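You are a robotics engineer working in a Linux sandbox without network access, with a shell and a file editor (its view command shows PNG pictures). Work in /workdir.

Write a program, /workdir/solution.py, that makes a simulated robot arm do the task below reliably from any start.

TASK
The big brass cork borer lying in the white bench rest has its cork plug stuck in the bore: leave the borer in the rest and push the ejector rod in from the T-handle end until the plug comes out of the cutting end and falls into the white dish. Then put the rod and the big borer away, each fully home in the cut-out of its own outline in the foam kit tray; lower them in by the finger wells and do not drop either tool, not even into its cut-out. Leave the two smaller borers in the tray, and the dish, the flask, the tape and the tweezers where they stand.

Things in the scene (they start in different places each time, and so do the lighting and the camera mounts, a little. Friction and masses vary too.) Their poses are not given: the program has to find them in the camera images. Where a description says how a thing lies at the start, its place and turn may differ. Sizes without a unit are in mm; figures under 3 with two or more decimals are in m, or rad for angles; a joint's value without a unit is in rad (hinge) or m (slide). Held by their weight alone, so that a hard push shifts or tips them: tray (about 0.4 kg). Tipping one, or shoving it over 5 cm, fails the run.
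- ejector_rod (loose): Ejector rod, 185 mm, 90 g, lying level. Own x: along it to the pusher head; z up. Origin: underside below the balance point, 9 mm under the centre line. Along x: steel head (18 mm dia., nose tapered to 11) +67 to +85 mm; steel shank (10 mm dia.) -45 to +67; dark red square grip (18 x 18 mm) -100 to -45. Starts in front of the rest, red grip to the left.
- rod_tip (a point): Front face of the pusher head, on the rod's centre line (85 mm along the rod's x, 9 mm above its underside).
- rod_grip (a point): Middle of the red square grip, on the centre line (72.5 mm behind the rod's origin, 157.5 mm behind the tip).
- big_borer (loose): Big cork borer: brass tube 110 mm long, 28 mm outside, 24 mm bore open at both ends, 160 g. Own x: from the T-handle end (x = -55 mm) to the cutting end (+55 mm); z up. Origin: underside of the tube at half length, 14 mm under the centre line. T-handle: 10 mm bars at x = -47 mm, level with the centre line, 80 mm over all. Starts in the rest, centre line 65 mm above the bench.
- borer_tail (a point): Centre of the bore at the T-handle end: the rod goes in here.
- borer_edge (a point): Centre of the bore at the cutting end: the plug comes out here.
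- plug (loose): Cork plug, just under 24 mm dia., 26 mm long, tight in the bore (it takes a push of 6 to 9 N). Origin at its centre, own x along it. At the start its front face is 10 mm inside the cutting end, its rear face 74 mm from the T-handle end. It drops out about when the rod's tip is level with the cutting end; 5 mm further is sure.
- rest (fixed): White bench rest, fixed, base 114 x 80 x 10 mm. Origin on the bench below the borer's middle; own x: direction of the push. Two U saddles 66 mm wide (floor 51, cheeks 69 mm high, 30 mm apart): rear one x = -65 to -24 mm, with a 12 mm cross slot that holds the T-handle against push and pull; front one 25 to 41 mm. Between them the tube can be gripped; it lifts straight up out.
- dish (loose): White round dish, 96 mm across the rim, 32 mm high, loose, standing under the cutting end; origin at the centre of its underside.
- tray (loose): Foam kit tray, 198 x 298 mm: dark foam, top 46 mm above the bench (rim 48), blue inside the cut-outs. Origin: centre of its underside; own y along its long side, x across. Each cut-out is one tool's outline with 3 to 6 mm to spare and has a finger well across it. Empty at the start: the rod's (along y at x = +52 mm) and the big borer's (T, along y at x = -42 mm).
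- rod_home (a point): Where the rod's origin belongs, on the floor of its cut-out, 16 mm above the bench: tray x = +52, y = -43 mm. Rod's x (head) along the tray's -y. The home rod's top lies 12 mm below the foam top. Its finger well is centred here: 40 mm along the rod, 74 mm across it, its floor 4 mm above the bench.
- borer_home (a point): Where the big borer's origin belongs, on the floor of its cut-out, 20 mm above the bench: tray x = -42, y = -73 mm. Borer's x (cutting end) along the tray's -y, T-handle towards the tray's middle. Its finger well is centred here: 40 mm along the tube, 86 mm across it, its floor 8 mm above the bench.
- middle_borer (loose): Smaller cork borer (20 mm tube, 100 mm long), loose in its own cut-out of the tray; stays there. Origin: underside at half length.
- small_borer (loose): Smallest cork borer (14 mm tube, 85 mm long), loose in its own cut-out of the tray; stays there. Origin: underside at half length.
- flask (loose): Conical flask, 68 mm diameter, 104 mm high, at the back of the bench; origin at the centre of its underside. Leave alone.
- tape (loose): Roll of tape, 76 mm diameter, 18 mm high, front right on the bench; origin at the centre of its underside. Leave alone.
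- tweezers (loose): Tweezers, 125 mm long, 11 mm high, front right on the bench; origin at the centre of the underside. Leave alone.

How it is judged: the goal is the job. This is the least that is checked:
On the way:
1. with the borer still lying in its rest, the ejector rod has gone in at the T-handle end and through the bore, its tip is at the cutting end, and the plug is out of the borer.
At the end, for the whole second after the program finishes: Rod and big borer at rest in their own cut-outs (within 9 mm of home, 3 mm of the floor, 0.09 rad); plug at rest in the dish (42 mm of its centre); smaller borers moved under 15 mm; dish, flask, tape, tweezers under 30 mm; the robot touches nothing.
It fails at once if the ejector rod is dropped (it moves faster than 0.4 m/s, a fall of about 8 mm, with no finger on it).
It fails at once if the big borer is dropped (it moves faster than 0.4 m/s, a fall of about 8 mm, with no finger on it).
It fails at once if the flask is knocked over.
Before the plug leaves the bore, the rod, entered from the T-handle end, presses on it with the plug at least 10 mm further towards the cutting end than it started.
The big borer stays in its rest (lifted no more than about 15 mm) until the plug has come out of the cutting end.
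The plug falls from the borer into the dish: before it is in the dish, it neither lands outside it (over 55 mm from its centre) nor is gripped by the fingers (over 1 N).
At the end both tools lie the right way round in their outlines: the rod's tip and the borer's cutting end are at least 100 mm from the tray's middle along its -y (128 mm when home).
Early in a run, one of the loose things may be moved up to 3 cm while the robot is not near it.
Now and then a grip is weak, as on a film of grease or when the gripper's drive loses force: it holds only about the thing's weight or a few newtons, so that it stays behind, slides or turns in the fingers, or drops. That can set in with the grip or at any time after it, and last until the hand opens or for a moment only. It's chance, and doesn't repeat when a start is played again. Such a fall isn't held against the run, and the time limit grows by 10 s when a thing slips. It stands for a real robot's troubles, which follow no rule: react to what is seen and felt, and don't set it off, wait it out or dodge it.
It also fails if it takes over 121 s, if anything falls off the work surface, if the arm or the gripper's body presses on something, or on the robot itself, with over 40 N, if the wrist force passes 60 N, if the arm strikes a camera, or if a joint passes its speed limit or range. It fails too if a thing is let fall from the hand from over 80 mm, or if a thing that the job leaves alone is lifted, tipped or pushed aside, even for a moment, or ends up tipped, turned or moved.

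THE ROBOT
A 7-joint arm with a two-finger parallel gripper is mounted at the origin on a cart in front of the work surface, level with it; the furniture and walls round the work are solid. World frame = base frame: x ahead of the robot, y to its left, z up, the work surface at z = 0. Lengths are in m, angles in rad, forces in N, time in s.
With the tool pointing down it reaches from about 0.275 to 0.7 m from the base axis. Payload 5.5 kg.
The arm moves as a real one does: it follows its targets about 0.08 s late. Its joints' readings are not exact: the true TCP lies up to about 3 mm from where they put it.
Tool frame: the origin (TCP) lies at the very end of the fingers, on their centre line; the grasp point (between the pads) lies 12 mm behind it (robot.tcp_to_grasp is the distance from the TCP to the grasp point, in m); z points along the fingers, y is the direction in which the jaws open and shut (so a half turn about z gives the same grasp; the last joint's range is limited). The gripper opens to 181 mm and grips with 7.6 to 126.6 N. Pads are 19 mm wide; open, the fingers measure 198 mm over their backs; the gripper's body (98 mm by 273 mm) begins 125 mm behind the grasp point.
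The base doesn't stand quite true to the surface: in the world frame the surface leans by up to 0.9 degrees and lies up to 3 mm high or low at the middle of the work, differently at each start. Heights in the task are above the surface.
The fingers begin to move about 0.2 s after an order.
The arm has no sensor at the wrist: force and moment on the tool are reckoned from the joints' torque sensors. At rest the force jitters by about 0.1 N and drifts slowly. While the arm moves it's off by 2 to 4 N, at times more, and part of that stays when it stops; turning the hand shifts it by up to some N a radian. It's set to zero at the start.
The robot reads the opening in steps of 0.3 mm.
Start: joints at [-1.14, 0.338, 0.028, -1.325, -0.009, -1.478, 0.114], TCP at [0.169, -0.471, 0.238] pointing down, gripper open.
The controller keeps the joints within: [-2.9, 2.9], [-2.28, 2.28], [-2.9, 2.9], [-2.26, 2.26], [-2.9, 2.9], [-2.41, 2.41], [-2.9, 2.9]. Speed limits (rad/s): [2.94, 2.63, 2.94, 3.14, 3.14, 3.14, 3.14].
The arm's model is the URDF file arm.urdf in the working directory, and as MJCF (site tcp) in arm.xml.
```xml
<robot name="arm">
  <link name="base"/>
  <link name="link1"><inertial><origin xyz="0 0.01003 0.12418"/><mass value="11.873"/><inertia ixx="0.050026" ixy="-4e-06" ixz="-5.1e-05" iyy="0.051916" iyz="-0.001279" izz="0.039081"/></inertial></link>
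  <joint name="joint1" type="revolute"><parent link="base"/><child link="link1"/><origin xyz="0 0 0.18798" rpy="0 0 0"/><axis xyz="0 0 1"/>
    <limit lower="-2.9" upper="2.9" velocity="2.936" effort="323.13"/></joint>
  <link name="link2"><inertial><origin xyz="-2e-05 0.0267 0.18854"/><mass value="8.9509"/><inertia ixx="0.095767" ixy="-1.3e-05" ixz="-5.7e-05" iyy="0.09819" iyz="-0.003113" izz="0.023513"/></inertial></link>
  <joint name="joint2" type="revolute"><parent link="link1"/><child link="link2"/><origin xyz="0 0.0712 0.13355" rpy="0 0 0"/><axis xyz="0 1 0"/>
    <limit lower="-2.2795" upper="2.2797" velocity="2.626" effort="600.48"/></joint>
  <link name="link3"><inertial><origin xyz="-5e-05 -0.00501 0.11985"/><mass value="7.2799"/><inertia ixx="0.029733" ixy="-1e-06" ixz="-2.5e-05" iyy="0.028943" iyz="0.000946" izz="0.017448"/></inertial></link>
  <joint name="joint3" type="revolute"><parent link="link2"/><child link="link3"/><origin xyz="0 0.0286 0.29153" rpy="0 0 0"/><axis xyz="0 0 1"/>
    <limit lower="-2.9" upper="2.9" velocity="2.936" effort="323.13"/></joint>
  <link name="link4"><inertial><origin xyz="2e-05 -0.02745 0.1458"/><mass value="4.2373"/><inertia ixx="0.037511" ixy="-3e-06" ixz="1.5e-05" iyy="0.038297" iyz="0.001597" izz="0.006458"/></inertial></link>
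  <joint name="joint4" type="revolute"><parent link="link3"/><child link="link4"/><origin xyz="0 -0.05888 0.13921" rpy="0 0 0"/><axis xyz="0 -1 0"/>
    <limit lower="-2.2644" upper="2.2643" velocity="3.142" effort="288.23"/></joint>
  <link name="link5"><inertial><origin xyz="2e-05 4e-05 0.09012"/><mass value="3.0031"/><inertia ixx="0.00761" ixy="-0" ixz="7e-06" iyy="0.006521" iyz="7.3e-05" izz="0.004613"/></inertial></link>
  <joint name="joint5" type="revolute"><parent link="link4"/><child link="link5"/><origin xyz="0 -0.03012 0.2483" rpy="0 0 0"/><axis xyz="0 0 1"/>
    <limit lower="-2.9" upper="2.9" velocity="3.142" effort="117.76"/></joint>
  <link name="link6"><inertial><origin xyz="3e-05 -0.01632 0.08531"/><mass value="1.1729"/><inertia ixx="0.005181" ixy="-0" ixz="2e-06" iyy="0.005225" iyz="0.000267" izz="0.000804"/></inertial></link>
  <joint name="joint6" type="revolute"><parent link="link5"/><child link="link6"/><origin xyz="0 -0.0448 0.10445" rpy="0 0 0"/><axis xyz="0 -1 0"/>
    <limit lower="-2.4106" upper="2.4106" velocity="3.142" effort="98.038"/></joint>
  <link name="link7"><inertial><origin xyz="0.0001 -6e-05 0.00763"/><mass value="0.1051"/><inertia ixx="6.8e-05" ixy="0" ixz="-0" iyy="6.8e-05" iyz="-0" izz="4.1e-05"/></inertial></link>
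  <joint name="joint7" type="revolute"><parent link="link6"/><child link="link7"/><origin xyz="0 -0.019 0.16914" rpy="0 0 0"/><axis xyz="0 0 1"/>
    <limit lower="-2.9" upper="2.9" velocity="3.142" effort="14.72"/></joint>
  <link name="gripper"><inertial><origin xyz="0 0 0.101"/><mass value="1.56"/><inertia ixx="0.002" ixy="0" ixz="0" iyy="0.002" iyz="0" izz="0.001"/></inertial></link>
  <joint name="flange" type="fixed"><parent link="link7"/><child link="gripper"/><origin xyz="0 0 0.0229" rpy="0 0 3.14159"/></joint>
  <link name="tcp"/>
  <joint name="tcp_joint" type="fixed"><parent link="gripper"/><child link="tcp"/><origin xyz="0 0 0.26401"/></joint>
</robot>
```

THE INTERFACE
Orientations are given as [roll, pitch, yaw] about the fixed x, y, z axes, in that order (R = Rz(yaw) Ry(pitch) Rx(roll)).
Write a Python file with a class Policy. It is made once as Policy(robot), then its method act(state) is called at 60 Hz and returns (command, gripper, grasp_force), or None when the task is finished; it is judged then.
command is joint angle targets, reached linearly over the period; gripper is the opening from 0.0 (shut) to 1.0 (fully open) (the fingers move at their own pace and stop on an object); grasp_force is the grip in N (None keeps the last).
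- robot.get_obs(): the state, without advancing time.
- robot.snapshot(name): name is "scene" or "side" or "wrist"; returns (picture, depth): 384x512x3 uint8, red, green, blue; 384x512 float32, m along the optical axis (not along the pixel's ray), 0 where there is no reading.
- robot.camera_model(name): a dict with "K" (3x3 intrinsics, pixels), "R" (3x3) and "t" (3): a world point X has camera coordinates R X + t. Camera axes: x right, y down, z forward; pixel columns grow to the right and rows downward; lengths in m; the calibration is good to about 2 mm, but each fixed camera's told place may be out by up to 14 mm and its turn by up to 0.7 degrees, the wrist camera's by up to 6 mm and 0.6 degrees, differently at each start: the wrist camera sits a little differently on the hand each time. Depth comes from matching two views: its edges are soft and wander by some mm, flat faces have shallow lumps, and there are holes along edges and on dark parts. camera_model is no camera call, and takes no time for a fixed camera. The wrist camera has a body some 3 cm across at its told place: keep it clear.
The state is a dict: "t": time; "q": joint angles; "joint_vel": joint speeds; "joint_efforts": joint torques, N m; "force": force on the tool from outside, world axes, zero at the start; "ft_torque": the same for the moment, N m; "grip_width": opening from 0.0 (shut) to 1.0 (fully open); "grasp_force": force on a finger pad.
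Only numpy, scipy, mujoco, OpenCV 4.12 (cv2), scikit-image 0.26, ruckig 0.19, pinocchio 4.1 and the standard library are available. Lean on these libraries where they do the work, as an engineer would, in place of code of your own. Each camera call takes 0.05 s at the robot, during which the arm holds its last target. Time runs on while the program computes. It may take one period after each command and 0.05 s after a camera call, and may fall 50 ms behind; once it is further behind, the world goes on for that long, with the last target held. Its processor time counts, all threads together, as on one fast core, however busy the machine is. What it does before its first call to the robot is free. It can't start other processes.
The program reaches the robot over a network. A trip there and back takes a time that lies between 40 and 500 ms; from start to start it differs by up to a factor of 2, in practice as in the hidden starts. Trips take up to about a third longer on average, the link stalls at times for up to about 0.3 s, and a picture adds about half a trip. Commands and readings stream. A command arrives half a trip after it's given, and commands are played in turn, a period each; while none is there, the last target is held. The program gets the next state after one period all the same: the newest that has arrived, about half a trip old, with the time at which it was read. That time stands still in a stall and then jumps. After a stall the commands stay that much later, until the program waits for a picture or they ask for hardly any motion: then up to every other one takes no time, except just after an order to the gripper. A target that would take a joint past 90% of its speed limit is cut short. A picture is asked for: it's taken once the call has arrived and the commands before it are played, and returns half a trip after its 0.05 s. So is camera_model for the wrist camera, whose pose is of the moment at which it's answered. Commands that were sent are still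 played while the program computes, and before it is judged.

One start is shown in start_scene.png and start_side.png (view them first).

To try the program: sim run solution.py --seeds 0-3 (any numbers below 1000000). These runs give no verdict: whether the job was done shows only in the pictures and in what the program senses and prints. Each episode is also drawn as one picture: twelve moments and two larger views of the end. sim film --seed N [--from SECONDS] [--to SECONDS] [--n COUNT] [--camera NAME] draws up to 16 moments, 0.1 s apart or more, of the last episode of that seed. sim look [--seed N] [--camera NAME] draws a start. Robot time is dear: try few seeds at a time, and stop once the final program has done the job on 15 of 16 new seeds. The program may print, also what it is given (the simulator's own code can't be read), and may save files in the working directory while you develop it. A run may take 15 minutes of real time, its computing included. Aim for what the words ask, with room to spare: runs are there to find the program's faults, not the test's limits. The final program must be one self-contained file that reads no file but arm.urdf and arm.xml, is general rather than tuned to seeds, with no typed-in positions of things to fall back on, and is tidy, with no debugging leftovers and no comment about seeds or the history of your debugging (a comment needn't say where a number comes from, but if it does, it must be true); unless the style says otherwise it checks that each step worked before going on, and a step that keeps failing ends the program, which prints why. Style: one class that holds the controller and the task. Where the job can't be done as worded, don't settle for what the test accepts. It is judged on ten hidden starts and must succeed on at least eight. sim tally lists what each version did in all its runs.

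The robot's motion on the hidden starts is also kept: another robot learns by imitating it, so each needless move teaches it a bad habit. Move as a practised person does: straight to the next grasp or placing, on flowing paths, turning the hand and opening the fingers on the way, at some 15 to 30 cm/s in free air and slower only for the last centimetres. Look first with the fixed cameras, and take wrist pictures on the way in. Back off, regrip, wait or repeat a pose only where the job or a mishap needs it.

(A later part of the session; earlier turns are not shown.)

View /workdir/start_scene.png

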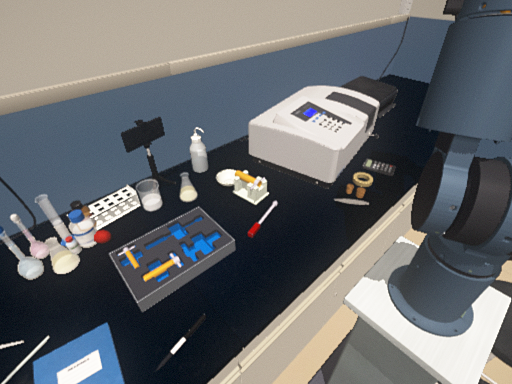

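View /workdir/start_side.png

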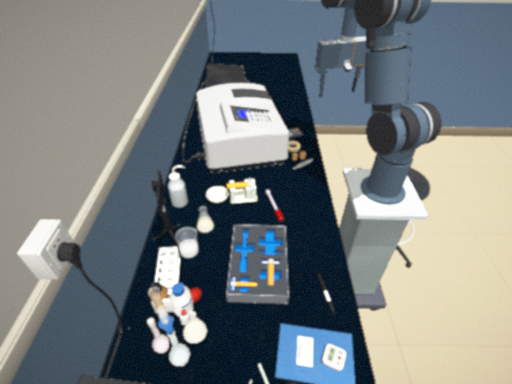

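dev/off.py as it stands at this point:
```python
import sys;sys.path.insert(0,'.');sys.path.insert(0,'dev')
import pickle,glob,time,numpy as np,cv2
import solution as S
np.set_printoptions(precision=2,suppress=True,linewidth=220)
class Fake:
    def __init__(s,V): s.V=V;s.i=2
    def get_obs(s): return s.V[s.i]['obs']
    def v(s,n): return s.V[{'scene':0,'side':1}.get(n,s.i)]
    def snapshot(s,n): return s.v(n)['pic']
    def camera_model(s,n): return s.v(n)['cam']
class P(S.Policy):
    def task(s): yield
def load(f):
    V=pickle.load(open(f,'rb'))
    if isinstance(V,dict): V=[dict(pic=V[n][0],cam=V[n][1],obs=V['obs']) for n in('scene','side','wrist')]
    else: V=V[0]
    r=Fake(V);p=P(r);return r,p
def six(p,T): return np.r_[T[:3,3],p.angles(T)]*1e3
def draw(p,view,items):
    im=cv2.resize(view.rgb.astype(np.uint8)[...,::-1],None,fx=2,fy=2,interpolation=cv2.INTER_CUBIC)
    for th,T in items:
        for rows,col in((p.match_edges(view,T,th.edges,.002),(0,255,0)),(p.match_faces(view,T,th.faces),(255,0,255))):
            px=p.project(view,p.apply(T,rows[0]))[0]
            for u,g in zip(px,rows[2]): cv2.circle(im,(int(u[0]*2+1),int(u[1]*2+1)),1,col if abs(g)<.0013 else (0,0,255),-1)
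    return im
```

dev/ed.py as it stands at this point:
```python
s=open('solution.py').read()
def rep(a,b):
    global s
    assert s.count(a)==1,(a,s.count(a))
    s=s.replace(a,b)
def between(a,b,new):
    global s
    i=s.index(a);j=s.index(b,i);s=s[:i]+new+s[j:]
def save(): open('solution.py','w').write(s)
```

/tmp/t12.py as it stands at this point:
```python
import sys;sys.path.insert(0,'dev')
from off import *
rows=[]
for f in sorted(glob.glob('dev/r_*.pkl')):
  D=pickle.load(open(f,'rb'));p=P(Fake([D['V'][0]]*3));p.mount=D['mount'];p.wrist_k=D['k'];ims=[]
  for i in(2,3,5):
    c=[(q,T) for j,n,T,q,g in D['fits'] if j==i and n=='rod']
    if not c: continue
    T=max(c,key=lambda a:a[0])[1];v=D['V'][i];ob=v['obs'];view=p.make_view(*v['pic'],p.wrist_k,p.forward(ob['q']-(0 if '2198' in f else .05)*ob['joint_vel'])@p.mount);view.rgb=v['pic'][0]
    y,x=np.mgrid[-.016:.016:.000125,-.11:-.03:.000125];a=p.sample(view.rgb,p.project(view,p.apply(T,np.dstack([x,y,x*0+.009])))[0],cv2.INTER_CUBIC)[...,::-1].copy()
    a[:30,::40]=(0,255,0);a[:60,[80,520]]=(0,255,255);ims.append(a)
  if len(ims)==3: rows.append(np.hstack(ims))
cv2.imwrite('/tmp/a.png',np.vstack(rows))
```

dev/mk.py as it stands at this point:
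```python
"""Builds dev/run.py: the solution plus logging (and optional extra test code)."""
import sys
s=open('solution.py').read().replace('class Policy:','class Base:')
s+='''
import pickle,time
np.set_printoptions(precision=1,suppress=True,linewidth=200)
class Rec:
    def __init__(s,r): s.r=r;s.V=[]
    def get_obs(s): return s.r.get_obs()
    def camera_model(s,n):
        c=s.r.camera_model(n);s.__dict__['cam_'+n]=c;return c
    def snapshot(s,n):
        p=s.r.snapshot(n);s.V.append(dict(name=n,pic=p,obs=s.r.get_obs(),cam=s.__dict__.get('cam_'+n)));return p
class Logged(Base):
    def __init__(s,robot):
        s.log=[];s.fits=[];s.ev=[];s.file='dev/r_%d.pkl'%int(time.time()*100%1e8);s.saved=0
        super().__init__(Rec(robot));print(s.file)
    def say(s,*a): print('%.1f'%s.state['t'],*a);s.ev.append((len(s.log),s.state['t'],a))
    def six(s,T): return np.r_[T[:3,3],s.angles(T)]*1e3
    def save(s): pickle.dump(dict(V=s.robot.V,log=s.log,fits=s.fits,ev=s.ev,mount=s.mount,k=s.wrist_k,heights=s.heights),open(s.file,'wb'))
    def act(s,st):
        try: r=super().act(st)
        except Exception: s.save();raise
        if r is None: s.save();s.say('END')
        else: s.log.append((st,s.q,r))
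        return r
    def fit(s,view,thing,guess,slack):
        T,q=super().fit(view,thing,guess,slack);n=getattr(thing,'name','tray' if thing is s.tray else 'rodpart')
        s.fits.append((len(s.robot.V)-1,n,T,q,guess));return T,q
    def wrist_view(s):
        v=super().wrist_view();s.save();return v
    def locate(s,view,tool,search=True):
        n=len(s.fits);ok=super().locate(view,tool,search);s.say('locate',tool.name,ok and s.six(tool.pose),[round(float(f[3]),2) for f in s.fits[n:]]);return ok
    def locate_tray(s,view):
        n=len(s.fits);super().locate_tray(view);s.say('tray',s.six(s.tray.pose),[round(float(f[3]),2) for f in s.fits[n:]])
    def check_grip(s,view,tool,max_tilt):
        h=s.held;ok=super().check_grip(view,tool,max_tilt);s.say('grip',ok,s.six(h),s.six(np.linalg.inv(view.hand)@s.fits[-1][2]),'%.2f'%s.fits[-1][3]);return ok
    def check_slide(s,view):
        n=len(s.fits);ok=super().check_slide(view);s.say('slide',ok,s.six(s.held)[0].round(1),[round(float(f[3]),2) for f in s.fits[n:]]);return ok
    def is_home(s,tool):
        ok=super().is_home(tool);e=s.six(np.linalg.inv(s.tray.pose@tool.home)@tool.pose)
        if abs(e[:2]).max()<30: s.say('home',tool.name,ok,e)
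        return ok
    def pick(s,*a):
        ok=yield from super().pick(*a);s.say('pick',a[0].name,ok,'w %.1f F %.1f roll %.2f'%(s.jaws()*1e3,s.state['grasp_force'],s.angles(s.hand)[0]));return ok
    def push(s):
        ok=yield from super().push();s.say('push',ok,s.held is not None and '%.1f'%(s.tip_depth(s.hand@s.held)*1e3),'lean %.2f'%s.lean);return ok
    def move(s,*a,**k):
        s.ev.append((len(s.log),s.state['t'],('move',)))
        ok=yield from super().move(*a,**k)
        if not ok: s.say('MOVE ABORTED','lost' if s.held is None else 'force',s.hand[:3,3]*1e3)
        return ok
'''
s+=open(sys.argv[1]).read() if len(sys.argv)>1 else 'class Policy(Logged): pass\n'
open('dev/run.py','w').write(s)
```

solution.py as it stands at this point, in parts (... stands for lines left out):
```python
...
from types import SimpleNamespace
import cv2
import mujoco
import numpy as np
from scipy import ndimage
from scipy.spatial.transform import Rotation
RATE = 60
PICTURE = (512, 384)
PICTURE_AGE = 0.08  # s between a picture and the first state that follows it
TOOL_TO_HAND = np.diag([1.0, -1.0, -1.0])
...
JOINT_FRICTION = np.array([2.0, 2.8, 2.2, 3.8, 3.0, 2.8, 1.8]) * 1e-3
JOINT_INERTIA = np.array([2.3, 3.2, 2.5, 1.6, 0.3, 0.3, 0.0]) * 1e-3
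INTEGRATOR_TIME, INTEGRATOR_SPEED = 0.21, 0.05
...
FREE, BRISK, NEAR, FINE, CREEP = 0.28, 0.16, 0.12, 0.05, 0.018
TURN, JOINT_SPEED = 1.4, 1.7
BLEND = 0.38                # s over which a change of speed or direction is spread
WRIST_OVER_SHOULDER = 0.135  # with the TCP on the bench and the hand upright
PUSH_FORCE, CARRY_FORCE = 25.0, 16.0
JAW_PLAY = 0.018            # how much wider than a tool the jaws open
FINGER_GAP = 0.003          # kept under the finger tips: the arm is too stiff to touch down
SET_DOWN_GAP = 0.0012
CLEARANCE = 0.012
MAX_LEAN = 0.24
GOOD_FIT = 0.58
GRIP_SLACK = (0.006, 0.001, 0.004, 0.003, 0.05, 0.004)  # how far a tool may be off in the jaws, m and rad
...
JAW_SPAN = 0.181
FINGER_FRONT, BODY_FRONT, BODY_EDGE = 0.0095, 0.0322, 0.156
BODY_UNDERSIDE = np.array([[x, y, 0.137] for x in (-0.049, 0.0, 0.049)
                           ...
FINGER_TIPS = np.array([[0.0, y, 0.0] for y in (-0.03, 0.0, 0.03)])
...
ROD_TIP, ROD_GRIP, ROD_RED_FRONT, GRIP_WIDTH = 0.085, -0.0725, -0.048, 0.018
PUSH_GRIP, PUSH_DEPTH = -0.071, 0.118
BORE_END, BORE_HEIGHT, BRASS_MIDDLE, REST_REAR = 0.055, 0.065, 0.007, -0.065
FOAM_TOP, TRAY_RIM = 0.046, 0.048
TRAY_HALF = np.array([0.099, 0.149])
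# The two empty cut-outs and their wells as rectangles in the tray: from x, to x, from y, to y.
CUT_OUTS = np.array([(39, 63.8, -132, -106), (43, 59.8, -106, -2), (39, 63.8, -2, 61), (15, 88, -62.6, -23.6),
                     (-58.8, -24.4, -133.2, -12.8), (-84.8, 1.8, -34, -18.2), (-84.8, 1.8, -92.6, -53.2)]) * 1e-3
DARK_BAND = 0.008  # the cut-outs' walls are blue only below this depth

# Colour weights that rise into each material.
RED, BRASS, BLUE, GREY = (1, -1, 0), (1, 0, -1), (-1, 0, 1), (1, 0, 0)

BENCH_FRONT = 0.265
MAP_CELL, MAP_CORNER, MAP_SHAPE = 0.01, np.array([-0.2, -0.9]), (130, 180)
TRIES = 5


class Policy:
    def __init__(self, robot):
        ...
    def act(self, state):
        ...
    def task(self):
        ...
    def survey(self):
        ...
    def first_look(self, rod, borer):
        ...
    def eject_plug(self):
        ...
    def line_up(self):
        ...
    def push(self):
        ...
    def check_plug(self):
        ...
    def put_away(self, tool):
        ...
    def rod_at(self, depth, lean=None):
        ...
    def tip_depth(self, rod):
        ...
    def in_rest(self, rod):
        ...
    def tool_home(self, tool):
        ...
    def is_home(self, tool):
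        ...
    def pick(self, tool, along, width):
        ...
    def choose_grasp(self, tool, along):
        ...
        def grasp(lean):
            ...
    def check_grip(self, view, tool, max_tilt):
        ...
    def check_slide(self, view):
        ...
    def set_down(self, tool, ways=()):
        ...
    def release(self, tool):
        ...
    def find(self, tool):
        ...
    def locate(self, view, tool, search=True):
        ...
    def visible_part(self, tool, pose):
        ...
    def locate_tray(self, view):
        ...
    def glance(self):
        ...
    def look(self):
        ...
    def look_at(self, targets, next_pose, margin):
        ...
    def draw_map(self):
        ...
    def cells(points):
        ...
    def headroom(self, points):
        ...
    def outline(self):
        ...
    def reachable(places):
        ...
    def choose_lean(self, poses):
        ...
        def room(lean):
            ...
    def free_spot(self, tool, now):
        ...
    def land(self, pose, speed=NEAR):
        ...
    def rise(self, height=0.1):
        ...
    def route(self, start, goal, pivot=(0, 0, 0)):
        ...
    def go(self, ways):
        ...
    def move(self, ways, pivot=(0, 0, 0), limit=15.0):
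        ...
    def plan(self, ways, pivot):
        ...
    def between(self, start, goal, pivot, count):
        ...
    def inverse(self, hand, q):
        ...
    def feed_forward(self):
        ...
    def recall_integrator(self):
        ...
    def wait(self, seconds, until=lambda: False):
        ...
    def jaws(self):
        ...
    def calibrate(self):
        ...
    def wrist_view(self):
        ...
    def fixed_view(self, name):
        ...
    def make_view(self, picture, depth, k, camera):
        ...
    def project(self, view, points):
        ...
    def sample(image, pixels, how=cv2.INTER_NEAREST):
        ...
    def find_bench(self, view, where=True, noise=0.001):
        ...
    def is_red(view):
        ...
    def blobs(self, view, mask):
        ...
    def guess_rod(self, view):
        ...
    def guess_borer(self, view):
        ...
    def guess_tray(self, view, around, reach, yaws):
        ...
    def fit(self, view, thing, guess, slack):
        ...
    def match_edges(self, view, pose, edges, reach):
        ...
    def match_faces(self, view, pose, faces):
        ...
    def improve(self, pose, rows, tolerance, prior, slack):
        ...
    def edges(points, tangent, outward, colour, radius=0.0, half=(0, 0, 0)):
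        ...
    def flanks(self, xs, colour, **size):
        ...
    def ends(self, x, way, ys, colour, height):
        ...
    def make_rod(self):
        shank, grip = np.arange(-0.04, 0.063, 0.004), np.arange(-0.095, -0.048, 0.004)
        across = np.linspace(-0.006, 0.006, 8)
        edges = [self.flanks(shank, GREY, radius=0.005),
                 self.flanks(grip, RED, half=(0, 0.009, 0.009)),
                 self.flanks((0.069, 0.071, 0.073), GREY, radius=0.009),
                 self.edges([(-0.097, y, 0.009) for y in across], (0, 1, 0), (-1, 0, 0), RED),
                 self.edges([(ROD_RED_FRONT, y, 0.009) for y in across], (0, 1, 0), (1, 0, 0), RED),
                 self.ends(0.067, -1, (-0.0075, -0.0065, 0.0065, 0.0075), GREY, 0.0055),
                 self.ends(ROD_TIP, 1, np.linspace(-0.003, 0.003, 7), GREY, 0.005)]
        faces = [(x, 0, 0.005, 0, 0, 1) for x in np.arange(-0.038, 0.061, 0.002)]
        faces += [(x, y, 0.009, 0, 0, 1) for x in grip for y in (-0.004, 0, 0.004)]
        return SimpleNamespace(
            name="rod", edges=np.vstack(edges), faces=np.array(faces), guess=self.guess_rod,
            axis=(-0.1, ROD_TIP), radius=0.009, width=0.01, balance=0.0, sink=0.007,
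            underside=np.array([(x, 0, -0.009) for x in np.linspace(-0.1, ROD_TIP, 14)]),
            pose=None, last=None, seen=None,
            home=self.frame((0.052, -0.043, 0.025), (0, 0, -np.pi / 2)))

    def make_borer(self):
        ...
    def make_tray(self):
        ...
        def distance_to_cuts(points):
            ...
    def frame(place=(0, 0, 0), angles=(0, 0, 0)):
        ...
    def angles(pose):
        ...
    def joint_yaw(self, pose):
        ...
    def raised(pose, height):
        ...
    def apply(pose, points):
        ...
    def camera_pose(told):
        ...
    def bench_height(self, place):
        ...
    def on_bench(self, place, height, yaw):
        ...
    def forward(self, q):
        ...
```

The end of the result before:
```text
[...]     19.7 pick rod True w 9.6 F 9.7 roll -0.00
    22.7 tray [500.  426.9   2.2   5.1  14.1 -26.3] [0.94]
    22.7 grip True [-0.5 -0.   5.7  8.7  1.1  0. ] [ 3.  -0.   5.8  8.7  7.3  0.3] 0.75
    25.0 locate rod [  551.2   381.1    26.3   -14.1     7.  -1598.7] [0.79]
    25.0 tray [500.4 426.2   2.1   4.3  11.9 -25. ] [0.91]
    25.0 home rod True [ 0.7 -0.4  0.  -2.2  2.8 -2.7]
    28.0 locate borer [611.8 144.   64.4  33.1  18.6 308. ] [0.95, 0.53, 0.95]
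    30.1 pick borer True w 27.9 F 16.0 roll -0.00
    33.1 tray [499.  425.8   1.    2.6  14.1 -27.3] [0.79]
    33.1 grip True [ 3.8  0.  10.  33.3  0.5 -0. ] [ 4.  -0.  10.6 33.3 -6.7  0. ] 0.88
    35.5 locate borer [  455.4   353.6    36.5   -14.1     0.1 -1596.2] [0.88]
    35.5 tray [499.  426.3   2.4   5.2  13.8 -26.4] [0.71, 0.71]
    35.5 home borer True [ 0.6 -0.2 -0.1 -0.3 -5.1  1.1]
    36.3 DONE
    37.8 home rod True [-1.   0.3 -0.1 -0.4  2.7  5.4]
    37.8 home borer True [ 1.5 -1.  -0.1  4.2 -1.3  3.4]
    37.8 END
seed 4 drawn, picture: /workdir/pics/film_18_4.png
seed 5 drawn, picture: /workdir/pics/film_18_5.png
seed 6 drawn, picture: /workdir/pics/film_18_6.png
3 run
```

```bash
cd /workdir; sed -i "s/s.file='dev\/r_%d.pkl'%int(time.time()\*100%1e8)/s.file='dev\/r_%d.pkl'%int(time.time()*1e5%1e11)/" dev/mk.py; cat > /tmp/t12.py <<'E'
import sys;sys.path.insert(0,'dev')
from off import *
rows=[]
for f in sorted(glob.glob('dev/r_*.pkl')):
  D=pickle.load(open(f,'rb'));p=P(Fake([D['V'][0]]*3));p.mount=D['mount'];p.wrist_k=D['k'];ims=[]
  for i in range(3,10):
    c=[(q,T) for j,n,T,q,g in D['fits'] if j==i and n[:3]=='rod']
    if not c: continue
    T=max(c,key=lambda a:a[0])[1];v=D['V'][i];ob=v['obs'];view=p.make_view(*v['pic'],p.wrist_k,p.forward(ob['q']-.08*ob['joint_vel'])@p.mount)
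    X,N,g=p.match_edges(view,T,p.rod.edges[p.rod.edges[:,4]==1],.006);print(i,X[:,0]*1e3,g*1e3,sep='\n');view.rgb=v['pic'][0]
    y,x=np.mgrid[-.016:.016:.00025,-.11:.1:.00025];a=p.sample(view.rgb,p.project(view,p.apply(T,np.dstack([x,y,x*0+.009])))[0],cv2.INTER_CUBIC)[...,::-1].copy()
    a[:15,::20]=(0,255,0);a[:30,[40,260,708,780]]=(0,255,255);ims.append(a)
  rows.append(np.vstack(ims+[ims[0]*0]*(7-len(ims))))
cv2.imwrite('/tmp/a.png',np.hstack(rows))
E
python /tmp/t12.py | tail -24
```

View /tmp/a.png

```text
7
[66.78 66.78 66.78 66.78 85.17 85.17 85.17 85.17 85.17 85.17 85.17]
[-2.06 -1.67 -1.41 -1.85 -0.27 -0.2  -0.16 -0.04  0.14  0.17  0.1 ]
8
[66.78 66.78 66.78 66.78 85.17 85.17 85.17 85.17 85.17 85.17 85.17]
[-2.47 -2.1  -2.05 -2.4  -0.05  0.09  0.14  0.14  0.06 -0.   -0.13]
3
[-97. -97. -97. -97. -97. -97. -97. -97. -48. -48. -48. -48. -48. -48. -48. -48.]
[-0.01  0.   -0.01 -0.02  0.    0.01 -0.01 -0.04 -4.84 -5.42 -5.31 -3.97 -4.21 -4.66 -4.85 -4.87]
4
[-97. -97. -97. -97. -97. -97. -97. -48. -48. -48. -48. -48. -48. -48. -48.]
[ 0.04  0.05  0.05  0.04  0.02  0.01 -0.03  2.18  6.17  6.09  6.03  6.16  6.17  2.31  2.23]
5
[-97. -97. -97. -97. -97. -97. -48. -48. -48. -48. -48. -48. -48. -48.]
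[-0.14 -0.16 -0.2  -0.17 -0.18 -0.25 -0.13 -0.12 -0.12 -0.12 -0.1  -0.08 -0.09 -0.22]
6
[-97. -97. -97. -97. -97. -97. -97. -97. -48. -48. -48. -48. -48. -48. -48. -48.]
[ 0.04  0.05  0.12  0.05  0.02  0.01 -0.01 -0.05  2.15  6.2   5.88  5.74  5.81  6.2   2.31  2.24]
7
[66.85 66.85 66.85 66.85 85.24 85.24 85.24 85.24 85.24 85.24 85.24]
[-2.19 -1.87 -0.93 -1.57 -0.05  0.02  0.05  0.06  0.06  0.02 -0.06]
8
[-48.   -48.   -48.   -48.    66.89  66.89  66.89  66.89  85.28  85.28  85.28  85.28  85.28  85.28  85.28]
[ 2.23  2.09  2.01  1.99 -0.37  0.05  0.07 -0.32  2.83  2.82 -1.46  2.84 -1.46  2.84  2.83]
```

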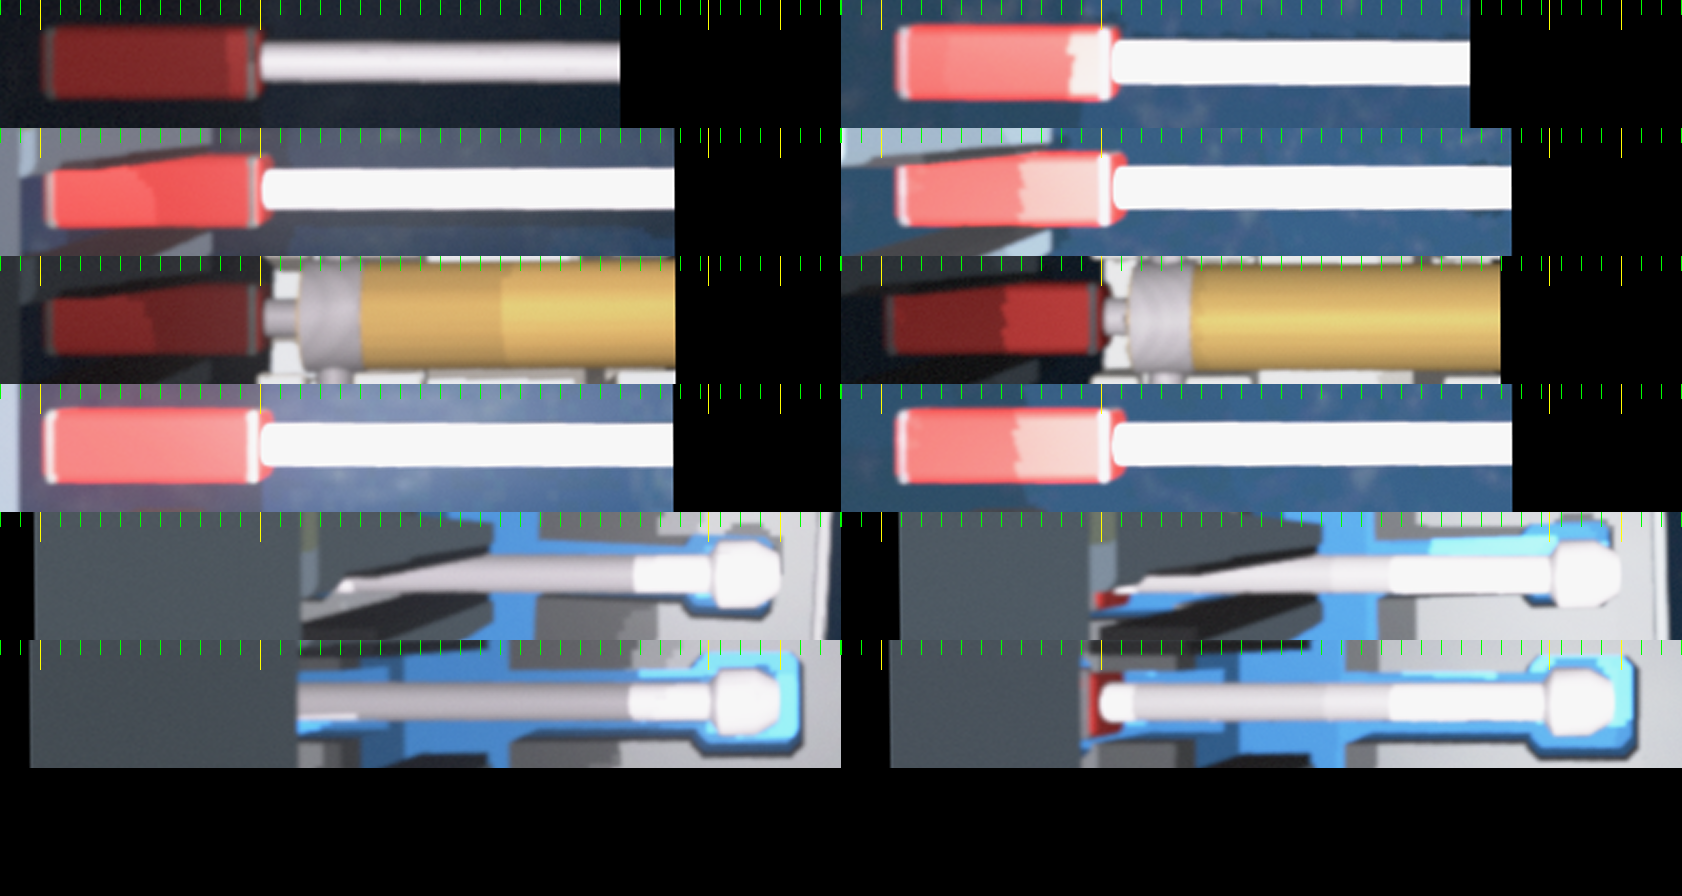

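```bash
cd /workdir; python - <<'E'
import sys;sys.path.insert(0,'dev')
from ed import *
rep("""self.edges([(-0.097, y, 0.009) for y in across], (0, 1, 0), (-1, 0, 0), RED)""","""self.edges([(-0.097, y, 0.009) for y in np.linspace(-0.006, 0.006, 10)], (0, 1, 0), (1, 0, 0), BAND)""")
rep("""self.edges([(ROD_RED_FRONT, y, 0.009) for y in across], (0, 1, 0), (1, 0, 0), RED)""","""self.edges([(ROD_RED_FRONT, y, 0.009) for y in beside_shank], (0, 1, 0), (-1, 0, 0), BAND)""")
rep("        across = np.linspace(-0.006, 0.006, 8)\n","        beside_shank = (-0.0075, -0.007, -0.0065, 0.0065, 0.007, 0.0075)\n")
rep("self.ends(0.067, -1, (-0.0075, -0.0065, 0.0065, 0.0075), GREY, 0.0055)","self.ends(0.069, -1, beside_shank[::2], GREY, 0.0055)")
rep("self.flanks((0.069, 0.071, 0.073)","self.flanks((0.071, 0.073, 0.075)")
rep("""# Colour weights that rise into each material.
RED, BRASS, BLUE, GREY = (1, -1, 0), (1, 0, -1), (-1, 0, 1), (1, 0, 0)""","""# Colour weights that rise into each material (BAND: the steel bands round the red grip).
RED, BRASS, BLUE, GREY, BAND = (1, -1, 0), (1, 0, -1), (-1, 0, 1), (1, 0, 0), (0, 1, 0)""")
save()
E
cat > /tmp/t13.py <<'E'
import sys;sys.path.insert(0,'dev')
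from off import *
for f in sorted(glob.glob('dev/old/r_*.pkl'))+sorted(glob.glob('dev/r_*.pkl')):
  D=pickle.load(open(f,'rb'));p=P(Fake([D['V'][0]]*3));p.mount=D['mount'];p.wrist_k=D['k'];print(f)
  p.rest=max([(q,T) for j,n,T,q,g in D['fits'] if j==2 and n=='borer'],key=lambda a:a[0])[1]
  for i in range(2,10):
    c=[(q,T) for j,n,T,q,g in D['fits'] if j==i and n[:3]=='rod']
    if not c: continue
    T=max(c,key=lambda a:a[0])[1];v=D['V'][i];ob=v['obs'];H=p.forward(ob['q']-.05*ob['joint_vel']);view=p.make_view(*v['pic'],p.wrist_k,H@p.mount)
    R=[p.fit(view,p.visible_part(p.rod,T),T@p.frame((d,0,0)),S.GRIP_SLACK if i>2 else (.01,)*3+(.005,.2,.2)) for d in(-.005,-.003,0,.003,.005)]
    print(' ',i,np.array([(np.linalg.inv(H)@a[0])[0,3]*1e3 for a in R]),np.array([a[1] for a in R]))
E
python /tmp/t13.py
```

```text
dev/old/r_21980996.pkl
  2 [33.07 33.1  33.11 33.11 33.11] [0.97 0.96 0.97 0.97 0.97]
  3 [71.46 71.56 71.64 71.65 71.71] [0.95 0.95 0.95 0.95 0.95]
  5 [71.66 71.69 71.75 71.82 71.9 ] [0.97 0.97 0.97 0.97 0.97]
  6 [0.6  0.62 0.63 0.64 9.55] [0.72 0.72 0.72 0.72 0.72]
  7 [0.67 0.68 0.69 0.71 0.71] [0.9 0.9 0.9 0.9 0.9]
dev/old/r_22020620.pkl
  2 [130.55 130.55 130.56 130.57 130.58] [0.87 0.87 0.87 0.87 0.87]
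  3 [66.45 66.57 66.81 67.13 67.36] [0.95 0.95 0.95 0.95 0.95]
  5 [62.18 67.45 67.5  67.54 67.56] [0.78 0.94 0.94 0.94 0.94]
  6 [1.46 1.48 1.51 5.75 9.68] [0.77 0.77 0.77 0.77 0.75]
  7 [1.56 1.58 1.61 6.36 6.42] [0.9  0.9  0.9  0.88 0.88]
dev/old/r_22020629.pkl
  2 [130.32 130.32 130.32 130.31 130.37] [0.83 0.83 0.83 0.83 0.83]
  3 [69.69 69.86 69.9  69.92 69.96] [0.71 0.7  0.7  0.72 0.7 ]
  5 [69.87 69.88 69.92 69.97 69.97] [0.82 0.82 0.82 0.81 0.82]
  6 [0.94 0.95 0.98 1.   1.02] [0.75 0.75 0.75 0.75 0.75]
  7 [1.19 1.21 1.23 1.25 6.57] [0.9  0.9  0.9  0.9  0.83]
dev/old/r_22020634.pkl
Traceback (most recent call last):
  File "/tmp/t13.py", line 5, in <module>
    p.rest=max([(q,T) for j,n,T,q,g in D['fits'] if j==2 and n=='borer'],key=lambda a:a[0])[1]
           ~~~^^^^^^^^^^^^^^^^^^^^^^^^^^^^^^^^^^^^^^^^^^^^^^^^^^^^^^^^^^^^^^^^^^^^^^^^^^^^^
ValueError: max() iterable argument is empty
```

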